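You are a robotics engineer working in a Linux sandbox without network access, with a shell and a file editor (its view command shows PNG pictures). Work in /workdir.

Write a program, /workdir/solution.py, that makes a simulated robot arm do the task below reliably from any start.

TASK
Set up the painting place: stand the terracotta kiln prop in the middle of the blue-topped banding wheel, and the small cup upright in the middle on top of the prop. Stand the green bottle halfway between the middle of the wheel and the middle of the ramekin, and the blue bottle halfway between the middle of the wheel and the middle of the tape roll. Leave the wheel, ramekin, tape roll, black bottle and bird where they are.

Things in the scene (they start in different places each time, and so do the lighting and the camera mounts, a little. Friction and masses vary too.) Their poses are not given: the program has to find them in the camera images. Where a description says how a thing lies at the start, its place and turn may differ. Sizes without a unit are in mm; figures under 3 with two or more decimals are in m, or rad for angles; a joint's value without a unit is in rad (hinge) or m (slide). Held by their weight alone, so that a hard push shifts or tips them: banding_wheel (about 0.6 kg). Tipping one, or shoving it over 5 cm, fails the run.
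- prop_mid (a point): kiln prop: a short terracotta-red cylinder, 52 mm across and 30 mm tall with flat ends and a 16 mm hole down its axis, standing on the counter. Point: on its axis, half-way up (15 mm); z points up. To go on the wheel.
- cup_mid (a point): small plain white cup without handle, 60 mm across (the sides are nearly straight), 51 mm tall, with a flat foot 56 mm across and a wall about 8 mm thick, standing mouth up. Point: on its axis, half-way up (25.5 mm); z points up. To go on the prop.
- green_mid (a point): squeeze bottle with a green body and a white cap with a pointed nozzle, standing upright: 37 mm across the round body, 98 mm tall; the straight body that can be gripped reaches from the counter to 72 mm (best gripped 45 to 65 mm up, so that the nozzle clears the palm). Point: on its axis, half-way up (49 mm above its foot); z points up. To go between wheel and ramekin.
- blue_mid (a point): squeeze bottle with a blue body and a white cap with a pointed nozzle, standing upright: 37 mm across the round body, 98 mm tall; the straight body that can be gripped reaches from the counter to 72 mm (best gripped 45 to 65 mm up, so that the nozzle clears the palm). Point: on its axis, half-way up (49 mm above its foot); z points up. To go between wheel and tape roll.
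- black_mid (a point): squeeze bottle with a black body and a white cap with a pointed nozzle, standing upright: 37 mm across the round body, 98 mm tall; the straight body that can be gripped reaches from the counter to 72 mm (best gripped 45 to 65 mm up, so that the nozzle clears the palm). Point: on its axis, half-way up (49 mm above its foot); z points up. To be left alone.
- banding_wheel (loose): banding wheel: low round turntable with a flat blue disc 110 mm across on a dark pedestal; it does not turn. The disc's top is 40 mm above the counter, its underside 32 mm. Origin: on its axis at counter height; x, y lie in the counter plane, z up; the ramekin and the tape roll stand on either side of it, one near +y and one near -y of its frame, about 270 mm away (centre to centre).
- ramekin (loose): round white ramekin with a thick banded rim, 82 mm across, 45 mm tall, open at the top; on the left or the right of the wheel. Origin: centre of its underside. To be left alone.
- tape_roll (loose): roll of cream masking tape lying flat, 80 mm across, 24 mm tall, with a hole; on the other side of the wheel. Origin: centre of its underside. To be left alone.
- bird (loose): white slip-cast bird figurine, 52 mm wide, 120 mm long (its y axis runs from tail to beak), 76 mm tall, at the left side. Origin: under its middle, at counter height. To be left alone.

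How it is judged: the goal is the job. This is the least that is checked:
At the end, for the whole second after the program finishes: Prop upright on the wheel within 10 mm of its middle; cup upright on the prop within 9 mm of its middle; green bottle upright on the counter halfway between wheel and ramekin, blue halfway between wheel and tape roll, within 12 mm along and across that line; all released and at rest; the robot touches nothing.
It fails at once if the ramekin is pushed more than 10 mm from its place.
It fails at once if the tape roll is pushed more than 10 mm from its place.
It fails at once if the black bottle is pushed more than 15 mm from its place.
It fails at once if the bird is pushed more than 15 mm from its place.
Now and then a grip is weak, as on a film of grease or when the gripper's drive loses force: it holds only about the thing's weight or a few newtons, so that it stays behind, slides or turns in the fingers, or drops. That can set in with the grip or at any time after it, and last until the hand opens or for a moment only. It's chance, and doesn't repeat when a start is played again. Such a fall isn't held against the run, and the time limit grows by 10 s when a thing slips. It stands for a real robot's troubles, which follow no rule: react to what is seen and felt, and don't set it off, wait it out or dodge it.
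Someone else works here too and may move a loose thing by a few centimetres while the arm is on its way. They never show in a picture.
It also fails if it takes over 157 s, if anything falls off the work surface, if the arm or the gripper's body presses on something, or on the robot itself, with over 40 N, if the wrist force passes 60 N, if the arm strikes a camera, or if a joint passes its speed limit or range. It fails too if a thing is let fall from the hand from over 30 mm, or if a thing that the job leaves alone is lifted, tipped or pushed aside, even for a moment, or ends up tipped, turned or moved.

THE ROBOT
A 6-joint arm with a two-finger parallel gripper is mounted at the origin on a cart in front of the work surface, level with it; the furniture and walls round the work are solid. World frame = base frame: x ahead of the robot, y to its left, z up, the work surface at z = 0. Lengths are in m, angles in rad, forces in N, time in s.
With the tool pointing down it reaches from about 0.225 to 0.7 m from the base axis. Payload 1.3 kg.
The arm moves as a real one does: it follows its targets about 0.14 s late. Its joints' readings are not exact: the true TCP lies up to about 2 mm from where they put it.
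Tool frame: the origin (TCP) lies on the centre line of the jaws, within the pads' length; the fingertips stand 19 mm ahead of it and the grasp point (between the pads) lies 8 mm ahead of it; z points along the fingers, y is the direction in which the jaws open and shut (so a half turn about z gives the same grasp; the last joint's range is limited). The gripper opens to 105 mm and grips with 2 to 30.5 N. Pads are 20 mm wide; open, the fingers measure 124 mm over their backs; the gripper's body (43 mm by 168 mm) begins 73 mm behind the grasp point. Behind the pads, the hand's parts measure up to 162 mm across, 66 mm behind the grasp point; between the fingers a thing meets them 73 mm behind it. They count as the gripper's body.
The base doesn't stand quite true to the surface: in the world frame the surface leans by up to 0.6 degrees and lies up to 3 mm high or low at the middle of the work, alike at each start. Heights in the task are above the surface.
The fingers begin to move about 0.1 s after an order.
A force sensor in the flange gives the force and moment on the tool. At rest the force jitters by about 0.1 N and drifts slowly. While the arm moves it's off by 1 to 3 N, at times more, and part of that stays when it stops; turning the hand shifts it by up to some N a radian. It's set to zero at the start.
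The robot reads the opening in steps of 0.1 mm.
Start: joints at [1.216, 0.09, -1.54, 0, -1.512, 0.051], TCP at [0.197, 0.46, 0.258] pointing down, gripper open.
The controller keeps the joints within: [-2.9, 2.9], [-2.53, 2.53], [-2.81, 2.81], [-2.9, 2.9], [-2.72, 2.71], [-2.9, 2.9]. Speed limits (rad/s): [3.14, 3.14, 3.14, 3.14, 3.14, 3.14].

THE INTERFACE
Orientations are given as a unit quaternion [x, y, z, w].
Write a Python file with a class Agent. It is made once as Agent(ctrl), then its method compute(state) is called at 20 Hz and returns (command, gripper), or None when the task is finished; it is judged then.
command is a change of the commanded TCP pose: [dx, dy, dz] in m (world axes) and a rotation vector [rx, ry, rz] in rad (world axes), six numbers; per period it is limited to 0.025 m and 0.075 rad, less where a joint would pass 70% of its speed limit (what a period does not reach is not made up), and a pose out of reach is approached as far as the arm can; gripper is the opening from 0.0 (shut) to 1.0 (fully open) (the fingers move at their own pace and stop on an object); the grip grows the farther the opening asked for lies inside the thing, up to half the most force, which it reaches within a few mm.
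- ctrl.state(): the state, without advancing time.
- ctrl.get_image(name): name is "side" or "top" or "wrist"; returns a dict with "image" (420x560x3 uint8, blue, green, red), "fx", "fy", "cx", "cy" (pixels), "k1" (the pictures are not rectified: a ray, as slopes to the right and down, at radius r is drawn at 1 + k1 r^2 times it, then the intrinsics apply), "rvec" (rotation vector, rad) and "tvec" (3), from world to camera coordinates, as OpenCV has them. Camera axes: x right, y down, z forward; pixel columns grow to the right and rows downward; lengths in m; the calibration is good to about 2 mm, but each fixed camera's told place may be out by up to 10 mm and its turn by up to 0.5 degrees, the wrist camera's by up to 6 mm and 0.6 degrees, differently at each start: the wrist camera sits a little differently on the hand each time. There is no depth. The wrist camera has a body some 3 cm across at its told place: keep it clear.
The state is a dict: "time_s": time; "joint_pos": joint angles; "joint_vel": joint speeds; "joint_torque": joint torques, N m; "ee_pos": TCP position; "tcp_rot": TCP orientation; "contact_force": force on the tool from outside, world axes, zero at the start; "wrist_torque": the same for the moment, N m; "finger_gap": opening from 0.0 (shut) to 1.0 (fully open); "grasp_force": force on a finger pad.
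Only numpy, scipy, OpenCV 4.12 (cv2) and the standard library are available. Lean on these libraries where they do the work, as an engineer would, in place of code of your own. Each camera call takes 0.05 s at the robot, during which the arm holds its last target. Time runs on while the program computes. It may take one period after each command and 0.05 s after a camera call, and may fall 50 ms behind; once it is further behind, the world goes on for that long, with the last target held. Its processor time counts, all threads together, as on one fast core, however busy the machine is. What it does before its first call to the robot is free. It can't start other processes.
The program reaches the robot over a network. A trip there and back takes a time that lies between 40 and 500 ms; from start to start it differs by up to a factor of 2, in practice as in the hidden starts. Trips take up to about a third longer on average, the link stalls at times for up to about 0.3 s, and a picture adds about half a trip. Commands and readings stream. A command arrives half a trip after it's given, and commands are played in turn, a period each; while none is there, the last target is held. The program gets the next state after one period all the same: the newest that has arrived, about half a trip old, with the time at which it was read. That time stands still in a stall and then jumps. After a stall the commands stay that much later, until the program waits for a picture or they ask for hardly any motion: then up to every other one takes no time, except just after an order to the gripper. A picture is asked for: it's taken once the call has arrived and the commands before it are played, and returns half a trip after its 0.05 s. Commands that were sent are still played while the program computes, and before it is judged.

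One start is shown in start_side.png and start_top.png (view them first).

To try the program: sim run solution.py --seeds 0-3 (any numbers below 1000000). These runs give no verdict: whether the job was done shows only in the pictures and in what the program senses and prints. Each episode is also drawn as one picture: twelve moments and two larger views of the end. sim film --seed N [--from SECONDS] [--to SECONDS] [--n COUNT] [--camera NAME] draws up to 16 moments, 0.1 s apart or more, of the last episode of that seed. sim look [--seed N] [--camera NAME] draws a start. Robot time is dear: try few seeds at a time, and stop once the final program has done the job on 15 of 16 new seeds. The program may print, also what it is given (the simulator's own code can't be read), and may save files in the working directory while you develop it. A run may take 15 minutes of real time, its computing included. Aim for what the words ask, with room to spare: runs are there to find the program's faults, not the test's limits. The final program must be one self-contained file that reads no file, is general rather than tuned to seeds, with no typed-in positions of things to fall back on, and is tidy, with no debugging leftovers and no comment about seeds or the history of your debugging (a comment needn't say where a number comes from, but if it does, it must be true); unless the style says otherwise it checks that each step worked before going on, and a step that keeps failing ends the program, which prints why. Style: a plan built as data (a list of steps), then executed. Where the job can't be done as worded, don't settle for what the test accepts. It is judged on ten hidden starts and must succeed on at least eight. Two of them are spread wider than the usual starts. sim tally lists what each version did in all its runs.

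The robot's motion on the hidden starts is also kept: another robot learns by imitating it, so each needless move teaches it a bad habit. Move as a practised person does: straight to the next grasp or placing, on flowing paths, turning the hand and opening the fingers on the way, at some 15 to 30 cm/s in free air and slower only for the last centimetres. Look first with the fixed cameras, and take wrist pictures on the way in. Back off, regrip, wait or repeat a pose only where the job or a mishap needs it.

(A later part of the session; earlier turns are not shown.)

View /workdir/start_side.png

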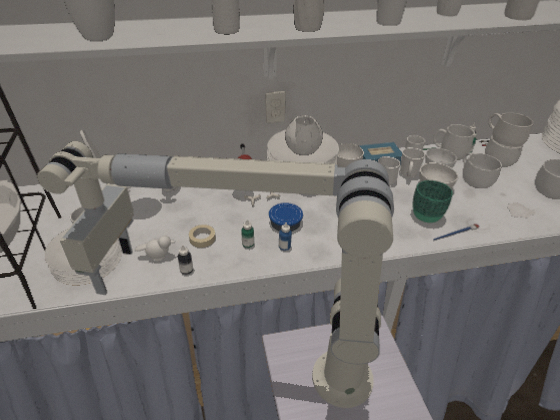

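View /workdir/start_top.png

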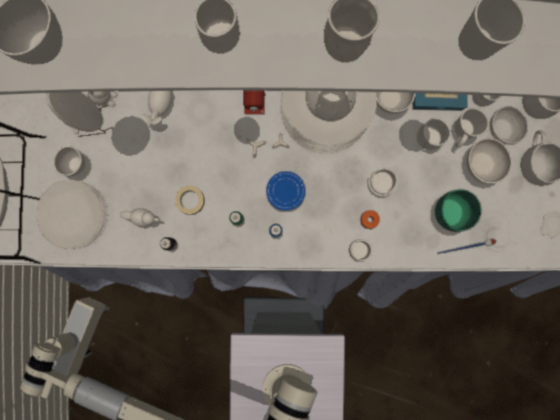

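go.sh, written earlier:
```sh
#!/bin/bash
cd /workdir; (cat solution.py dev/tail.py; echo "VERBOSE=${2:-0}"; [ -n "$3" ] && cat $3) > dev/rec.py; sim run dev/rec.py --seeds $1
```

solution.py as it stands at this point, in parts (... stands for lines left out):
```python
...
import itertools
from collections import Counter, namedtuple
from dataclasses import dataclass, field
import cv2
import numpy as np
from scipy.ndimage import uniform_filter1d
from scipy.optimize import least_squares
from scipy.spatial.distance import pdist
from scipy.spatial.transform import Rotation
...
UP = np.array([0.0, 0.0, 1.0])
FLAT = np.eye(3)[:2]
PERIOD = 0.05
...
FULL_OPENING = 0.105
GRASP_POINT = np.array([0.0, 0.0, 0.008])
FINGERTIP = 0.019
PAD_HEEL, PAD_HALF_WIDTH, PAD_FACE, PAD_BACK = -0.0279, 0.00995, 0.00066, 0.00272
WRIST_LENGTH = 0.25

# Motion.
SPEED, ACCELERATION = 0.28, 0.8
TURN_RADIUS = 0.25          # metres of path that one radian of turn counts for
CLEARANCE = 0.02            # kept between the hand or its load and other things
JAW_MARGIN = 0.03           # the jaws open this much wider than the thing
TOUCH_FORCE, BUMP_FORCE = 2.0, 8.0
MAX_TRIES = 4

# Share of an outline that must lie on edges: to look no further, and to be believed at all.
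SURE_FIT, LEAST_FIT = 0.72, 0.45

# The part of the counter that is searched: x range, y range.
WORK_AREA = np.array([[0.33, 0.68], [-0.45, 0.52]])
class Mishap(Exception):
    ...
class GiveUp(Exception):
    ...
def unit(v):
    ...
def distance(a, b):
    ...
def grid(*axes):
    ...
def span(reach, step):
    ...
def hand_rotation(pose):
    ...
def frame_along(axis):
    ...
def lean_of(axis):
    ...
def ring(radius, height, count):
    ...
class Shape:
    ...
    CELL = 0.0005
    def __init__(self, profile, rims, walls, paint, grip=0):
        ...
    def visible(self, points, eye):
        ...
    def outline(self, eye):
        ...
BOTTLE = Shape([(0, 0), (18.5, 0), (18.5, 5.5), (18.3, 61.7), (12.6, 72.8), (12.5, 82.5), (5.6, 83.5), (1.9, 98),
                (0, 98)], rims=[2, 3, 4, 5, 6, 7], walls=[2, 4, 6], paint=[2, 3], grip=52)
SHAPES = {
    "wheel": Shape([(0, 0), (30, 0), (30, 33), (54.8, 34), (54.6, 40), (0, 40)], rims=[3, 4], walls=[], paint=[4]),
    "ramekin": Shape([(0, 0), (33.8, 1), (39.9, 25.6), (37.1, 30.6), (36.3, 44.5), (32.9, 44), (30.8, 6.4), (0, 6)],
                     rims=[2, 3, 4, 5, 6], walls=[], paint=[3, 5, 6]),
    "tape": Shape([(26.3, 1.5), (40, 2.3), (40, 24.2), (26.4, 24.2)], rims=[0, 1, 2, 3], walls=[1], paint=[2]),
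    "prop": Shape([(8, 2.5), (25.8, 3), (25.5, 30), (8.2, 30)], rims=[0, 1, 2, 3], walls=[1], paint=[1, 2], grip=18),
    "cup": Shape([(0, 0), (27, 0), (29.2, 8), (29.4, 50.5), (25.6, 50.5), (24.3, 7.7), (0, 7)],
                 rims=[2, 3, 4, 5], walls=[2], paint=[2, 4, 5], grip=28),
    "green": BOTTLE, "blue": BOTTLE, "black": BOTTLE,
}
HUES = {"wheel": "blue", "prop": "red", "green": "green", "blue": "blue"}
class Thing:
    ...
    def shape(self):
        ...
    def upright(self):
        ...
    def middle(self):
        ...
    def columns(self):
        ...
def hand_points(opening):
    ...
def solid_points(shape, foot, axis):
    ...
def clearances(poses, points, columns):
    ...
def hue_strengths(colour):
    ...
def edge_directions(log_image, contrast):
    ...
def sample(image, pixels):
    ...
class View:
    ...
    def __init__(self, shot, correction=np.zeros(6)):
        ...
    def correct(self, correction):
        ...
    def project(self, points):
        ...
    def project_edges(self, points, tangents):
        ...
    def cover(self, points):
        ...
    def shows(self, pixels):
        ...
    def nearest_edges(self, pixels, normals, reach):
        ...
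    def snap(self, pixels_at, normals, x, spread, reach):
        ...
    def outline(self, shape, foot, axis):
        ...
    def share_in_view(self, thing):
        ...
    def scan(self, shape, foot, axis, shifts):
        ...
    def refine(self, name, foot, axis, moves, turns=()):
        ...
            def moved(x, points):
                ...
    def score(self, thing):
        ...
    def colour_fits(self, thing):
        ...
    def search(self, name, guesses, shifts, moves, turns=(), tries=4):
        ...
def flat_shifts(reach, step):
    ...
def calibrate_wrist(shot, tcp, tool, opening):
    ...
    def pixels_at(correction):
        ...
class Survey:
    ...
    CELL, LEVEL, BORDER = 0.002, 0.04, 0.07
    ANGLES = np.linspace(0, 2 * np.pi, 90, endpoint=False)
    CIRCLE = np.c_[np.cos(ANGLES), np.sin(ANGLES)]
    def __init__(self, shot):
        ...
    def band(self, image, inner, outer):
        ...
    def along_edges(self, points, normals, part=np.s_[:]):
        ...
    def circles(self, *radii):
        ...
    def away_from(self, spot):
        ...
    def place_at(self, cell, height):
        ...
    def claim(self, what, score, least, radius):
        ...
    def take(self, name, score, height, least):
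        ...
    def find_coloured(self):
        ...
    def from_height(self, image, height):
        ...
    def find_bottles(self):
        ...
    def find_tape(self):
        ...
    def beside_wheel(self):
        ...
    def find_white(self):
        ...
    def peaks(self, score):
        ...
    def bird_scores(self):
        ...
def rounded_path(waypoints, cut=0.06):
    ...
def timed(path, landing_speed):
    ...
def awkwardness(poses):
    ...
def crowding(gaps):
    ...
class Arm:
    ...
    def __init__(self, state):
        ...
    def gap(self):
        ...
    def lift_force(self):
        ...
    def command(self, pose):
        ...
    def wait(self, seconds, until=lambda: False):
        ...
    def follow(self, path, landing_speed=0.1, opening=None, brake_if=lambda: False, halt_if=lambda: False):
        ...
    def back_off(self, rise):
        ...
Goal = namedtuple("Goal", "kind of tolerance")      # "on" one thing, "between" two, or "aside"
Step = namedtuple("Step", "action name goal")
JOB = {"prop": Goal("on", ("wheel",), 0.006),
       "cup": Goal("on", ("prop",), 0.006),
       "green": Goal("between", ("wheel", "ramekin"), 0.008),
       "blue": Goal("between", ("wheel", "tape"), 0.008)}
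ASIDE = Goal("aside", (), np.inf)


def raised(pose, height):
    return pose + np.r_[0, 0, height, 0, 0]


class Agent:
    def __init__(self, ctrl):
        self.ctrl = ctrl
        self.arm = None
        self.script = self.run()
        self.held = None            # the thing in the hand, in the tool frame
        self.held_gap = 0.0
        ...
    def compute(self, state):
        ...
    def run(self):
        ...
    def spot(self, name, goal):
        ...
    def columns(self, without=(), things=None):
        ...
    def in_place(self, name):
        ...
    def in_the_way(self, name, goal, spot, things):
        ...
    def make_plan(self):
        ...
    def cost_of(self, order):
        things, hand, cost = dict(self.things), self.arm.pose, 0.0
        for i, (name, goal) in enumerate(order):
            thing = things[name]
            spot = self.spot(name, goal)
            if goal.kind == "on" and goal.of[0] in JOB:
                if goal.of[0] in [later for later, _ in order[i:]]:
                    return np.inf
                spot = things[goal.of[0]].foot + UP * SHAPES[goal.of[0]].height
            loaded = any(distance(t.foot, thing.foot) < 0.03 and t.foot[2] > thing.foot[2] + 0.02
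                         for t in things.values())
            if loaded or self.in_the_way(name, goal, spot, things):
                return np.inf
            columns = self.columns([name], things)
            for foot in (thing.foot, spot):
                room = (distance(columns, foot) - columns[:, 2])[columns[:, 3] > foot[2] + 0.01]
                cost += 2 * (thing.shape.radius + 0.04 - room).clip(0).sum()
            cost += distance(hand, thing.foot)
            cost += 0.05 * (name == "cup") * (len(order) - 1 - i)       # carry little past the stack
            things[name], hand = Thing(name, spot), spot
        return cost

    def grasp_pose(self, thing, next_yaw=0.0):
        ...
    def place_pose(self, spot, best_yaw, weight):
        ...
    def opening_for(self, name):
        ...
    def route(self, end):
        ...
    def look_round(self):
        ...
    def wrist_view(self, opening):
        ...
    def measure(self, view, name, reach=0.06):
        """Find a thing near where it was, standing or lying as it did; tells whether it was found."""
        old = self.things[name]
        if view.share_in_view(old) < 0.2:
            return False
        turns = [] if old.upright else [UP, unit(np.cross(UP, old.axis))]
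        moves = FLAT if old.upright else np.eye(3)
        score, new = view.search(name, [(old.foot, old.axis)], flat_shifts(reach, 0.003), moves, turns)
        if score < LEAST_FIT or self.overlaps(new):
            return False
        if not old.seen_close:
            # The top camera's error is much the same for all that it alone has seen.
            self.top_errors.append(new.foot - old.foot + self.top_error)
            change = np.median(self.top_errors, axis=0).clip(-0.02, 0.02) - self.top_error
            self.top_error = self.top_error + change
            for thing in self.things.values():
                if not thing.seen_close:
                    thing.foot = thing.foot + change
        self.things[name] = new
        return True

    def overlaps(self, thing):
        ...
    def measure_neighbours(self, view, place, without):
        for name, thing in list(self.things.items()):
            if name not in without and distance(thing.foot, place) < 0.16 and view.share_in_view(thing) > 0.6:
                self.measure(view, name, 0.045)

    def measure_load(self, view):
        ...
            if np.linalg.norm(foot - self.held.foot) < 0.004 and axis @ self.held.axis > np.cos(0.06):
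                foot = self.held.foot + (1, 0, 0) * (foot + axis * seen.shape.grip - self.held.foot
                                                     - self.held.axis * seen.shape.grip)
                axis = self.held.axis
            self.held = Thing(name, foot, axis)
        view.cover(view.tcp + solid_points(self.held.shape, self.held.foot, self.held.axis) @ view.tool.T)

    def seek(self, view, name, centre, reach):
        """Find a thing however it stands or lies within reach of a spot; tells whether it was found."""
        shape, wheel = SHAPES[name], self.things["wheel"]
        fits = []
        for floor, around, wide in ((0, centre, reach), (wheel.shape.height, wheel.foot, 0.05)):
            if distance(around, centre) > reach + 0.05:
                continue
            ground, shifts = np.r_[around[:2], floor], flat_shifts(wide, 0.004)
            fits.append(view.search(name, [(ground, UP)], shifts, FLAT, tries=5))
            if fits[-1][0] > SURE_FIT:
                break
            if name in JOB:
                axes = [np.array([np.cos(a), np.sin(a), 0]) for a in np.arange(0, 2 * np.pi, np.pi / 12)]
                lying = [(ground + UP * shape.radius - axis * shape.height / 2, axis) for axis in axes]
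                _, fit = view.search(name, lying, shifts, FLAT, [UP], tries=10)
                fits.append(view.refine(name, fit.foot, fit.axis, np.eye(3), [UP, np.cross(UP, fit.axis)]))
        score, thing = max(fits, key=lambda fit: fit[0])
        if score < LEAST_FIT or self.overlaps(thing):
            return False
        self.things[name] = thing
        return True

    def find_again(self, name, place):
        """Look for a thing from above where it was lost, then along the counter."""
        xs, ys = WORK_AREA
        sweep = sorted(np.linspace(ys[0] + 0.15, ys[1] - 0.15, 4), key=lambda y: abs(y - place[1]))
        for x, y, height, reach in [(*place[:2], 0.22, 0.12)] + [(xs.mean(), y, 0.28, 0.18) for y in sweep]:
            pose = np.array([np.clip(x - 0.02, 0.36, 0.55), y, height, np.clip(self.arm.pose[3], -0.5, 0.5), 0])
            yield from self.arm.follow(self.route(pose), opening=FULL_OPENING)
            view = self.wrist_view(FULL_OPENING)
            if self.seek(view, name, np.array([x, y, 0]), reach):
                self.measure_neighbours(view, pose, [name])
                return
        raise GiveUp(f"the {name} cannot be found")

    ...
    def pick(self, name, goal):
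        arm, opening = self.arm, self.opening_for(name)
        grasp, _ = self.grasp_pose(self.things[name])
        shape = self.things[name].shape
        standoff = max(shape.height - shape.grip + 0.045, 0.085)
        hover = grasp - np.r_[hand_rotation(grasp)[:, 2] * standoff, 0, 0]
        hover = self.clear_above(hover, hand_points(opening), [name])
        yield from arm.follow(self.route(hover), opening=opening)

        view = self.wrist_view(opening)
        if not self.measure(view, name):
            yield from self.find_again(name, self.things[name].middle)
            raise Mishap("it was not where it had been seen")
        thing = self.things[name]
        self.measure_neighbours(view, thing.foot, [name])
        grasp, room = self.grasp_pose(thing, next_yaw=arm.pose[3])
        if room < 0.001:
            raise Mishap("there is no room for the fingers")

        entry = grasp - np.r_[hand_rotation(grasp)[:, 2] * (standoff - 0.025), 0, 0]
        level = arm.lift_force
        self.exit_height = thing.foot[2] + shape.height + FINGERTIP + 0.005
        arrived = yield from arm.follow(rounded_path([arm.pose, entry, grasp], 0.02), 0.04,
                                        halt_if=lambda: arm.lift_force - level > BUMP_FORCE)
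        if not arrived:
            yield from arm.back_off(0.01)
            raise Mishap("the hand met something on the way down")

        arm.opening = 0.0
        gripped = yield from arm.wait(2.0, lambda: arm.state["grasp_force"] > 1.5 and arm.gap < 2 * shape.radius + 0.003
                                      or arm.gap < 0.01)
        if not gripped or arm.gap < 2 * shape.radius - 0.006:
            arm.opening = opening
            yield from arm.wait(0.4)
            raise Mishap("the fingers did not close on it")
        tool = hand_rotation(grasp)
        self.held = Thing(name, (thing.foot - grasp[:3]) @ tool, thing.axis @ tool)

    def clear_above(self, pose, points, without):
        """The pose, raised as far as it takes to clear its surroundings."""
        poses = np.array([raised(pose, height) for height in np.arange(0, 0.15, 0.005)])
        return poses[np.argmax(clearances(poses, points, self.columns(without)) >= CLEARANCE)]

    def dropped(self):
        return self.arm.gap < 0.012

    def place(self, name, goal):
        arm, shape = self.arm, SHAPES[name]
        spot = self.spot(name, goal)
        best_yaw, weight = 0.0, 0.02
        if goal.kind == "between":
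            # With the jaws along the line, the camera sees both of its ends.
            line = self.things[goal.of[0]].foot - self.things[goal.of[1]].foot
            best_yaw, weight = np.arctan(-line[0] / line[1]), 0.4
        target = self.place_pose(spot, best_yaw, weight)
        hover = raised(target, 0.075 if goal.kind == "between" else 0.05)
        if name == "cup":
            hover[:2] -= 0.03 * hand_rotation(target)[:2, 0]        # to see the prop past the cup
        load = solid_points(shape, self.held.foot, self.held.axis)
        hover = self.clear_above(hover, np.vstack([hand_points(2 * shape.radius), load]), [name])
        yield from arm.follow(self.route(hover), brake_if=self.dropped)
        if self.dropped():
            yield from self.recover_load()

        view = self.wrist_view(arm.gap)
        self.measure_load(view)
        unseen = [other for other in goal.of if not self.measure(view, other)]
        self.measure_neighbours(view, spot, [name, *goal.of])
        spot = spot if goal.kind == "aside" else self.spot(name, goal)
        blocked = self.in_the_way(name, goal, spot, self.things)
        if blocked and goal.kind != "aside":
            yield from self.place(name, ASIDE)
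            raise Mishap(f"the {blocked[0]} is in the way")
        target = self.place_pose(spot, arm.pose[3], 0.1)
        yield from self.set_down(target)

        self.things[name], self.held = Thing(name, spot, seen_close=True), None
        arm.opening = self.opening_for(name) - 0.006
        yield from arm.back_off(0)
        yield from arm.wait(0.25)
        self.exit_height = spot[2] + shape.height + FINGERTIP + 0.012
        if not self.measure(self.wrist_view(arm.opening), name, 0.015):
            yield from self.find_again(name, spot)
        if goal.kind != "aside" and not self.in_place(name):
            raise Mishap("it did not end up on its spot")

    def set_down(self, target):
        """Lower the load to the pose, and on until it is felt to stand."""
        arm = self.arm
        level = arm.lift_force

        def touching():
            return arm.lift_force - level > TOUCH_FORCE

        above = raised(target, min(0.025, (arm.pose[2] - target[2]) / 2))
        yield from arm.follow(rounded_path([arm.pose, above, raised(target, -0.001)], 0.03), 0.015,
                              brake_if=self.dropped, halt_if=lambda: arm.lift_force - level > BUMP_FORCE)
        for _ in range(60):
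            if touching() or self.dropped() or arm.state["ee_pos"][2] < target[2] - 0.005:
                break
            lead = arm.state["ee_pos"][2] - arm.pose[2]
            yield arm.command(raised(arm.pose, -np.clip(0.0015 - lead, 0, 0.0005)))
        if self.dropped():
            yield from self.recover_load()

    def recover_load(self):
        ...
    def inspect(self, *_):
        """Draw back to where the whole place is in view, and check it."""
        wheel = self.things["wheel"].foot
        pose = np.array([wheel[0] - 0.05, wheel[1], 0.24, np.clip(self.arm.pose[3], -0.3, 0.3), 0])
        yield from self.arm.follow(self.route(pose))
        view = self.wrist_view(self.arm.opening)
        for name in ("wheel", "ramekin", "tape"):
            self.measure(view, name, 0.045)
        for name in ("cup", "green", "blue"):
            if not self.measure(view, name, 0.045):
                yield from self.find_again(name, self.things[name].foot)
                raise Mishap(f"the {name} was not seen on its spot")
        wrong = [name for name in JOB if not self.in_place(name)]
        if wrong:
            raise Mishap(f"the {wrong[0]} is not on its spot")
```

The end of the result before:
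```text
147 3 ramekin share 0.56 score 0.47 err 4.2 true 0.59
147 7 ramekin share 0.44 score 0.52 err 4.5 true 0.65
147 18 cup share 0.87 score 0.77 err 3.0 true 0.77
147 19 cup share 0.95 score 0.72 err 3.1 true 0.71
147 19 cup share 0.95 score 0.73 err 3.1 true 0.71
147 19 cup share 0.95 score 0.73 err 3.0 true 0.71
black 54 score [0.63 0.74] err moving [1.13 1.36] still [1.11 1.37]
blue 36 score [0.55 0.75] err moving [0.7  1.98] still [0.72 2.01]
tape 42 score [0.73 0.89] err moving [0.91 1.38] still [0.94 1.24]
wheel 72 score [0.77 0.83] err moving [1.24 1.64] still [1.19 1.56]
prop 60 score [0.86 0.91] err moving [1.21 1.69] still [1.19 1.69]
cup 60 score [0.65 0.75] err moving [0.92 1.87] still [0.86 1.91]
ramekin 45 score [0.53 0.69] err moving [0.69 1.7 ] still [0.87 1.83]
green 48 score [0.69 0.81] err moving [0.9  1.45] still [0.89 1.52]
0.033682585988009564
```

```bash
cd /workdir; python3 - <<'E'
s=open('solution.py').read()
def rep(a,b):
    global s
    assert s.count(a)==1,a
    s=s.replace(a,b)
rep('''        score, new = view.search(name, [(old.foot, old.axis)], flat_shifts(reach, 0.003), moves, turns)
''','''        score, new = view.search(name, [(old.foot, old.axis)], flat_shifts(reach, 0.003), moves, turns, 2)
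        if score < SURE_FIT:
            centre = new if score > 0.3 else old
            second = view.search(name, [(centre.foot, centre.axis)], flat_shifts(0.015, 0.0015), moves, turns, 2)
            score, new = max((score, new), second, key=lambda fit: fit[0])
''')
rep('''            if name not in without and distance(thing.foot, place) < 0.16 and view.share_in_view(thing) > 0.6:
''','''            if (name not in without and distance(thing.foot, place) < 0.16 and not carries(thing, self.things)
                    and view.share_in_view(thing) > 0.5):
''')
rep('''            loaded = any(distance(t.foot, thing.foot) < 0.03 and t.foot[2] > thing.foot[2] + 0.02
                         for t in things.values())
            if loaded or self''','''            if carries(thing, things) or self''')
rep('''class Agent:''','''def carries(thing, things):
    """Whether one of the things stands on this one."""
    return any(distance(other.foot, thing.foot) < 0.03 and other.upright and other.foot[2] > thing.foot[2] + 0.02
               for other in things.values())


class Agent:''')
a=s.index('    def dropped(self):'); b=s.index('    def set_down(')
s=s[:a]+'''    def grip_changed(self):
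        return abs(self.arm.gap - self.held_gap) > 0.003

    def check_grip(self):
        """If the fingers have moved, let them settle and make sure that they still hold the thing."""
        if self.grip_changed():
            yield from self.arm.wait(0.35, lambda: self.arm.gap < EMPTY_GAP)
            self.held_gap = self.arm.gap
        if self.arm.gap < EMPTY_GAP:
            yield from self.recover_load()

    def carry(self, spot, goal, extra_height=0.0):
        """Bring the load over the spot; returns the wrist's view from there."""
        arm, best_yaw, weight = self.arm, 0.0, 0.02
        if goal.kind == "between":
            # With the jaws along the line, the camera sees both of its ends.
            line = self.things[goal.of[0]].foot - self.things[goal.of[1]].foot
            best_yaw, weight = np.arctan(-line[0] / line[1]), 0.4
        while True:
            target = self.place_pose(spot, best_yaw, weight)
            hover = raised(target, extra_height + (0.075 if goal.kind == "between" else 0.05))
            if self.held.name == "cup":
                hover[:2] -= 0.02 * hand_rotation(target)[:2, 0]        # to see the prop past the cup
            load = solid_points(self.held.shape, self.held.foot, self.held.axis)
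            hover = self.clear_above(hover, np.vstack([hand_points(arm.gap), load]), [self.held.name])
            arrived = yield from arm.follow(self.route(hover), brake_if=self.grip_changed)
            yield from self.check_grip()
            view = self.wrist_view(arm.gap)
            self.measure_load(view)
            if arrived:
                return view

    def place(self, name, goal):
        arm, shape = self.arm, SHAPES[name]
        spot = self.spot(name, goal)
        for extra_height in (0.0, 0.08):
            view = yield from self.carry(spot, goal, extra_height)
            seen = [self.measure(view, other) for other in goal.of]
            if all(seen) or abs(arm.pose[4]) > 0.2:     # a leaning hand may look away from them
                break
        self.measure_neighbours(view, spot, [name, *goal.of])
        if goal.kind != "aside":
            spot = self.spot(name, goal)
            blocking = self.in_the_way(name, goal, spot, self.things)
            if blocking or not all(self.in_place(other) for other in goal.of if other in JOB):
                yield from self.place(name, ASIDE)
                raise Mishap("its spot is not ready for it")
        yield from self.set_down(self.place_pose(spot, arm.pose[3], 0.1))

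        self.things[name], self.held = Thing(name, spot, seen_close=True), None
        arm.opening = self.opening_for(name) - 0.006
        yield from arm.back_off(0)
        yield from arm.wait(0.25)
        self.exit_height = spot[2] + shape.height + FINGERTIP + 0.012
        if not self.measure(self.wrist_view(arm.opening), name, 0.015):
            yield from self.find_again(name, spot)
        if goal.kind != "aside" and not self.in_place(name):
            raise Mishap("it did not end up on its spot")

'''+s[b:]
rep("brake_if=self.dropped, halt","brake_if=self.grip_changed, halt")
rep("if touching() or self.dropped() or","if touching() or self.grip_changed() or")
rep('''        if self.dropped():
            yield from self.recover_load()
''','''        yield from self.check_grip()
''')
rep("        self.held = Thing(name, (thing.foot - grasp[:3]) @ tool, thing.axis @ tool)\n","        self.held = Thing(name, (thing.foot - grasp[:3]) @ tool, thing.axis @ tool)\n        self.held_gap = 2 * shape.radius\n")
rep("or arm.gap < 0.01)","or arm.gap < EMPTY_GAP)")
rep("TOUCH_FORCE, BUMP","EMPTY_GAP = 0.014           # fingers closer than this hold nothing\nTOUCH_FORCE, BUMP")
rep("[wheel[0] - 0.05, wheel[1], 0.24,","[wheel[0] - 0.06, wheel[1], 0.29,")
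# seek
a=s.index('    def seek('); b=s.index('    def find_again(')
s=s[:a]+'''    def seek(self, view, name, centre, reach):
        """Find a thing however it stands or lies within reach of a spot; tells whether it was found."""
        shape = SHAPES[name]
        floors = [(centre * (1, 1, 0), reach)]
        floors += [(base.foot + UP * base.shape.height, base.shape.radius) for base in self.things.values()
                   if base.name in ("wheel", "prop") and base.name != name and name in JOB
                   and distance(base.foot, centre) < reach + 0.05]
        axes = ring(1, 0, 24) if name in JOB else []
        fits = []
        for floor, wide in floors:
            shifts = flat_shifts(wide, 0.004)
            shifts = shifts[(floor + shifts)[:, 0] > WORK_AREA[0, 0]]
            fits.append(view.search(name, [(floor, UP)], shifts, FLAT, tries=6))
        for floor, wide in floors[:2]:
            if len(axes) == 0 or max(score for score, _ in fits) > SURE_FIT:
                break
            shifts = flat_shifts(wide, 0.005)
            shifts = shifts[(floor + shifts)[:, 0] > WORK_AREA[0, 0]]
            lying = [(floor + UP * shape.radius - axis * shape.height / 2, axis) for axis in axes]
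            _, fit = view.search(name, lying, shifts, FLAT, [UP], tries=16)
            fits.append(view.refine(name, fit.foot, fit.axis, np.eye(3), [UP, np.cross(UP, fit.axis)]))
        fits = [fit for fit in fits if fit[0] > LEAST_FIT + 0.05 and not self.overlaps(fit[1])]
        if fits:
            self.things[name] = max(fits, key=lambda fit: fit[0])[1]
        return bool(fits)

'''+s[b:]
open('solution.py','w').write(s)
E
OMP_NUM_THREADS=1 python3 dev/t_meas.py | tail -1; dev/go.sh 6-13
```

```text
0.037043698321342924
seed 6: ran (38.44 s, 0.45 s of it while the program computed)
  peaks (forces smoothed over 0.04 s; joint_speed as a share of its limit): {'wrist_N': 4.46, 'joint_speed': 0.29}
  printed:
      0.0   5.1 pick blue [498.8 372.5  60.  -24.    0. ] gap 36.0
      7.5    see tape True 0.9 [-7.3  1.2  0. ] pic 3
      9.2   down [566.2 -61.7  60.   -5.1  -0. ] dz 0.8 cmd -1.0 F 2.9 grip 15.3
      9.5  13.4 pick prop [ 463.  -264.5   26.    -9.     0. ] gap 50.7
     17.8   down [573.2  74.3  66.   -2.9  -0. ] dz -0.1 cmd -1.6 F 3.3 grip 15.2
     18.1  22.1 pick cup [ 398.  -148.1   36.     6.     0. ] gap 58.3
     24.1    see blue True 0.6 [-0.  -0.8  0. ] pic 9
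     26.1   down [574.6  73.7 106.    7.1  -0. ] dz -0.3 cmd -1.8 F 2.3 grip 15.2
     26.4    see cup True 0.59 [2.  0.7 0. ] pic 10
     26.4  30.1 pick green [451.9 -64.8  60.    1.    0. ] gap 36.3
     34.4   down [582.2 209.1  60.   -1.5  -0. ] dz 0.0 cmd -1.5 F 2.1 grip 15.2
     36.6    see wheel False 0.0 [0. 0. 0.] pic 14
     36.6    see ramekin False -1.0 [0. 0. 0.] pic 14
    The painting place is set up.
    log 64005 cpu [0.79, 0.12, 0.09, 0.07, 0.13, 0.2, 0.1, 0.13, 0.28, 0.19]
    final {'prop': [2.8, -0.9, 0.0], 'cup': [1.1, -1.3, 0.0], 'green': [2.8, -1.2, 0.0], 'blue': [0.6, -1.0, 0.0]}
seed 7: ran (34.13 s, 0.46 s of it while the program computed)
  peaks (forces smoothed over 0.04 s; joint_speed as a share of its limit): {'wrist_N': 4.98, 'joint_speed': 0.32}
  printed:
      0.0   4.1 pick prop [380.9 385.5  26.   26.    0. ] gap 52.4
      7.5   down [540.1 145.   66.   17.1  -0. ] dz 0.2 cmd -1.3 F 2.0 grip 15.3
      9.3    see cup True 0.53 [ 1.3 -1.4  0. ] pic 5
      9.3    see blue True 0.59 [-2.8 -0.3  0. ] pic 5
      7.8  11.1 pick cup [459.7  38.2  36.   31.    0. ] gap 59.7
     14.2   down [541.  144.3 106.   17.1  -0. ] dz 0.2 cmd -1.3 F 2.1 grip 15.2
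     14.5    see cup True 0.58 [2.3 0.7 0. ] pic 7
     14.5  18.8 pick green [ 379.5 -220.8   60.    31.     0. ] gap 36.3
     20.8    see ramekin True 0.7 [-3.7 -5.1  0. ] pic 9
     22.8   down [523.6  10.4  60.   -3.6  -0. ] dz -0.1 cmd -1.6 F 3.7 grip 15.3
     23.1  26.4 pick blue [434.8 -43.5  60.   -4.    0. ] gap 36.2
     30.2   down [552.9 279.8  60.   -3.5   0. ] dz -0.0 cmd -1.2 F 2.2 grip 15.2
     32.4    see wheel False 0.0 [0. 0. 0.] pic 14
    The painting place is set up.
    log 63751 cpu [0.77, 0.19, 0.17, 0.1, 0.14, 0.2, 0.07, 0.08, 0.21]
    final {'prop': [1.8, -0.8, 0.0], 'cup': [0.8, -1.2, 0.0], 'green': [-0.5, -0.2, 0.0], 'blue': [-1.1, -0.2, 0.0]}
seed 8: ran (34.15 s, 0.57 s of it while the program computed)
  peaks (forces smoothed over 0.04 s; joint_speed as a share of its limit): {'wrist_N': 3.31, 'joint_speed': 0.25}; upsets: ['kiln_prop was moved 16 mm at 9.9 s']
  printed:
      0.0   4.1 pick blue [427.1 255.7  60.   36.    0. ] gap 36.0
      8.1   down [ 574.9 -166.1   60.     3.    -0. ] dz 1.2 cmd -1.0 F 2.4 grip 15.3
      8.4    see blue True 0.55 [1.4 2.  0. ] pic 4
     10.6    see prop True 0.88 [ 9.2 12.5  0. ] pic 5
      8.4  12.3 pick prop [ 386.  -266.4   26.   -49.     0. ] gap 52.4
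     16.2   down [562.9 -31.3  66.  -22.9   0. ] dz -0.2 cmd -1.7 F 2.7 grip 15.2
     16.6  20.0 pick green [ 376.6 -193.2   60.   -14.     0. ] gap 36.0
     22.1    see ramekin True 0.57 [1.6 0.  0. ] pic 9
     23.9   down [548.7 102.2  60.    8.   -0. ] dz -0.2 cmd -1.7 F 2.3 grip 15.2
     24.2  27.5 pick cup [449.2  -4.8  36.    6.    0. ] gap 59.7
     30.6   down [563.9 -32.  106.    2.1  -0. ] dz 0.2 cmd -1.3 F 2.3 grip 15.3
     32.4    see wheel False 0.0 [0. 0. 0.] pic 14
     32.4    see ramekin True 0.51 [  1.9 -15.7   0. ] pic 14
    The painting place is set up.
    log 75591 cpu [0.75, 0.19, 0.09, 0.08, 0.11, 0.12, 0.23, 0.13, 0.28, 0.09, 0.27]
    final {'prop': [1.7, -0.7, 0.0], 'cup': [0.8, -2.6, 0.0], 'green': [-0.5, 5.9, 0.0], 'blue': [1.5, -0.8, 0.0]}
seed 9: ran (33.38 s, 0.62 s of it while the program computed)
  peaks (forces smoothed over 0.04 s; joint_speed as a share of its limit): {'wrist_N': 3.66, 'joint_speed': 0.29}; upsets: ['kiln_prop was moved 22 mm at 6.8 s']
  printed:
      0.0   4.5 pick blue [425.5 268.1  60.   36.    0. ] gap 36.3
      6.9    see wheel True 0.77 [-1.6 -5.   0. ] pic 3
      8.9   down [ 606.8 -137.2   60.     7.7   -0. ] dz 0.3 cmd -1.2 F 2.9 grip 15.3
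      9.2    see blue True 0.58 [-0.4 -0.1  0. ] pic 4
     10.9    see prop True 0.91 [-20.6 -12.2   0. ] pic 5
      9.2  12.7 pick prop [ 439.2 -188.5   26.    -4.     0. ] gap 52.1
     16.1   down [594.7  -2.3  66.   -2.9   0. ] dz -0.2 cmd -1.7 F 2.9 grip 15.2
     16.4  19.7 pick green [439.5  36.2  60.    1.    0. ] gap 35.8
     21.1    see ramekin True 0.54 [1.1 0.  0. ] pic 9
     22.8   down [580.7 133.2  60.    8.   -0. ] dz 0.1 cmd -1.3 F 2.1 grip 15.2
     23.1  26.5 pick cup [499.  172.5  36.    6.   -0. ] gap 59.7
     29.8   down [597.   -3.1 106.    2.1  -0. ] dz 0.3 cmd -1.0 F 2.4 grip 15.2
     31.6    see wheel False 0.0 [0. 0. 0.] pic 14
     31.6    see ramekin True 0.54 [ 2.5 -1.3  0. ] pic 14
    The painting place is set up.
    log 7631 cpu [0.8, 0.24, 0.09, 0.09, 0.12, 0.18, 0.16, 0.27, 0.25]
    final {'prop': [2.7, -0.7, 0.0], 'cup': [1.9, -1.7, 0.0], 'green': [2.1, -1.0, 0.0], 'blue': [0.8, -1.5, 0.0]}
seed 10: ran (31.61 s, 0.5 s of it while the program computed)
  peaks (forces smoothed over 0.04 s; joint_speed as a share of its limit): {'wrist_N': 3.19, 'joint_speed': 0.3}
  printed:
      0.0   4.3 pick blue [436.3 123.4  60.   31.    0. ] gap 36.3
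      7.8   down [603.3 107.4  60.   -6.2  -0. ] dz 0.1 cmd -1.4 F 2.8 grip 15.2
      8.1  11.4 pick prop [427.8   5.3  26.   -4.   -0. ] gap 50.9
     14.2   down [584.2 -24.9  66.   -2.9   0. ] dz 0.0 cmd -1.5 F 2.4 grip 15.2
     14.4  17.7 pick green [ 436.5 -149.2   60.    -4.     0. ] gap 36.3
     18.9    see ramekin True 0.59 [  1.6 -14.8   0. ] pic 9
     20.6   down [ 564.  -156.9   60.    -7.3    0. ] dz 0.2 cmd -1.2 F 2.4 grip 15.3
     22.8    see cup True 0.77 [ 0.2 -5.5  0. ] pic 11
     20.9  24.4 pick cup [ 382.7 -321.5   36.   -14.    -0. ] gap 58.7
     28.2   down [584.7 -25.4 106.   -7.9  -0. ] dz -0.4 cmd -1.9 F 2.2 grip 15.2
     28.5    see cup True 0.57 [2.  0.2 0. ] pic 13
     29.9    see wheel False 0.0 [0. 0. 0.] pic 14
     29.9    see tape False -1.0 [0. 0. 0.] pic 14
    The painting place is set up.
    log 52290 cpu [0.75, 0.08, 0.17, 0.09, 0.29, 0.19, 0.09, 0.18]
    final {'prop': [-0.3, -0.3, 0.0], 'cup': [1.4, -1.0, 0.0], 'green': [-0.3, -0.2, 0.0], 'blue': [1.6, -1.7, 0.0]}
seed 11: ran (33.56 s, 0.4 s of it while the program computed)
  peaks (forces smoothed over 0.04 s; joint_speed as a share of its limit): {'wrist_N': 2.9, 'joint_speed': 0.27}
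  printed:
      0.0   4.7 pick blue [485.6 147.2  60.   -9.    0. ] gap 36.3
      6.3    load [-2.1  0.   0. ] [0. 0. 0.] False pic 3
      7.9   down [537.  -60.7  60.   -7.9  -0. ] dz 0.7 cmd -1.0 F 3.6 grip 15.2
      8.2  11.7 pick prop [ 446.2 -283.4   26.    -9.     0. ] gap 51.9
     13.9    see cup True 0.47 [-0.4  1.8  0. ] pic 6
     15.4   down [559.3  73.6  66.   -2.9  -0. ] dz -0.1 cmd -1.6 F 2.0 grip 15.2
     17.2    see cup True 0.55 [ 0.1 -2.3  0. ] pic 8
     15.7  18.8 pick cup [450.7 -30.2  36.   -4.    0. ] gap 59.6
     21.7   down [561.7  73.  106.    2.1   0. ] dz 0.1 cmd -1.4 F 2.0 grip 15.2
     22.0    see cup True 0.58 [2.4 0.3 0. ] pic 10
     22.0  25.6 pick green [ 407.5 -163.6   60.    -4.    -0. ] gap 36.2
     27.9    see ramekin True 0.57 [6.4 6.8 0. ] pic 12
     29.8   down [584.7 207.   60.   -7.8   0. ] dz -0.3 cmd -1.8 F 3.1 grip 15.2
     30.1    see green True 0.51 [2.9 1.5 0. ] pic 13
     31.9    see wheel False 0.0 [0. 0. 0.] pic 14
     31.9    see ramekin False -1.0 [0. 0. 0.] pic 14
    The painting place is set up.
    log 56185 cpu [0.57, 0.07, 0.15, 0.13, 0.09, 0.15, 0.19, 0.06, 0.18, 0.15]
    final {'prop': [1.8, -0.7, 0.0], 'cup': [1.7, -2.5, 0.0], 'green': [2.2, -3.0, 0.0], 'blue': [1.8, -2.9, 0.0]}
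seed 12: ran (34.71 s, 0.52 s of it while the program computed)
  peaks (forces smoothed over 0.04 s; joint_speed as a share of its limit): {'wrist_N': 4.93, 'joint_speed': 0.27}
  printed:
      0.0   4.6 pick prop [428.7 218.4  26.   36.    0. ] gap 52.1
      7.8   down [571.2  38.6  66.   22.1  -0. ] dz 0.2 cmd -1.0 F 2.0 grip 15.3
      8.1  11.4 pick blue [500.  -55.2  60.   11.   -0. ] gap 36.0
     15.3   down [588.7 171.7  60.   -5.4  -0. ] dz 0.2 cmd -1.0 F 2.1 grip 15.2
     15.6  18.8 pick green [535.3 158.3  60.    1.    0. ] gap 36.2
     20.5    see ramekin True 0.65 [ 4.8 -8.9  0. ] pic 9
     22.3   down [554.4 -94.7  60.   -6.3  -0. ] dz 0.9 cmd -1.0 F 3.4 grip 15.2
     24.7    see cup True 0.7 [-1.7 -8.6  0. ] pic 11
     22.6  26.5 pick cup [ 410.5 -289.2   36.   -14.     0. ] gap 59.5
     30.9   down [572.3  37.9 106.   -2.9  -0. ] dz -0.3 cmd -1.8 F 2.6 grip 15.2
     31.2    see cup True 0.59 [ 1.5 -0.3  0. ] pic 13
     32.8    see wheel False 0.0 [0. 0. 0.] pic 14
     32.8    see tape False -1.0 [0. 0. 0.] pic 14
    The painting place is set up.
    log 87723 cpu [0.79, 0.07, 0.06, 0.19, 0.08, 0.15, 0.15, 0.24, 0.07, 0.14]
    final {'prop': [-0.6, -0.2, 0.0], 'cup': [1.6, -0.9, 0.0], 'green': [-0.4, -0.5, 0.0], 'blue': [1.2, -1.1, 0.0]}
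seed 13: ran (35.75 s, 0.57 s of it while the program computed)
  peaks (forces smoothed over 0.04 s; joint_speed as a share of its limit): {'wrist_N': 3.08, 'joint_speed': 0.33}; upsets: ['kiln_prop was moved 32 mm at 2.1 s']
  printed:
      2.9    see prop True 0.91 [-25.9 -32.1   0. ] pic 2
      0.0   4.7 pick prop [509.2 232.2  26.   66.    0. ] gap 51.9
      7.9   down [557.3 138.8  66.   32.1   0. ] dz 0.6 cmd -1.0 F 2.7 grip 15.3
      9.8    see green True 0.8 [ 9.9 11.9  0. ] pic 5
      9.8    see ramekin True 0.6 [-2.4 -7.2  0. ] pic 5
      8.2  11.7 pick green [483.1  -6.   60.   16.   -0. ] gap 36.3
     12.8    see ramekin True 0.51 [-0.6  0.3  0. ] pic 6
     14.7   down [545.    4.3  60.   -3.2  -0. ] dz 0.4 cmd -1.1 F 2.4 grip 15.3
     15.0  19.2 pick blue [ 366.7 -317.3   60.   -14.    -0. ] gap 36.0
     25.0   down [569.9 272.9  60.   -2.6  -0. ] dz -0.6 cmd -2.1 F 2.2 grip 15.2
     25.3    see blue True 0.55 [1.5 0.3 0. ] pic 10
     25.3  28.9 pick cup [386.3 223.1  36.    6.    0. ] gap 58.2
     32.2   down [559.7 137.6 106.    7.1  -0. ] dz -0.0 cmd -1.5 F 2.4 grip 15.3
     32.5    see cup True 0.6 [ 1.5 -0.1  0. ] pic 13
     34.0    see wheel False 0.0 [0. 0. 0.] pic 14
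    The painting place is set up.
    log 25625 cpu [0.72, 0.16, 0.21, 0.19, 0.07, 0.15, 0.09, 0.15]
    final {'prop': [3.0, -0.2, 0.0], 'cup': [2.5, -2.0, 0.0], 'green': [2.2, -0.5, 0.0], 'blue': [2.8, -1.4, 0.0]}
seed 6 drawn, picture: /workdir/pics/film_14_6.png
seed 7 drawn, picture: /workdir/pics/film_14_7.png
seed 8 drawn, picture: /workdir/pics/film_14_8.png
seed 9 drawn, picture: /workdir/pics/film_14_9.png
seed 10 drawn, picture: /workdir/pics/film_14_10.png
seed 11 drawn, picture: /workdir/pics/film_14_11.png
seed 12 drawn, picture: /workdir/pics/film_14_12.png
seed 13 drawn, picture: /workdir/pics/film_14_13.png
8 run
```

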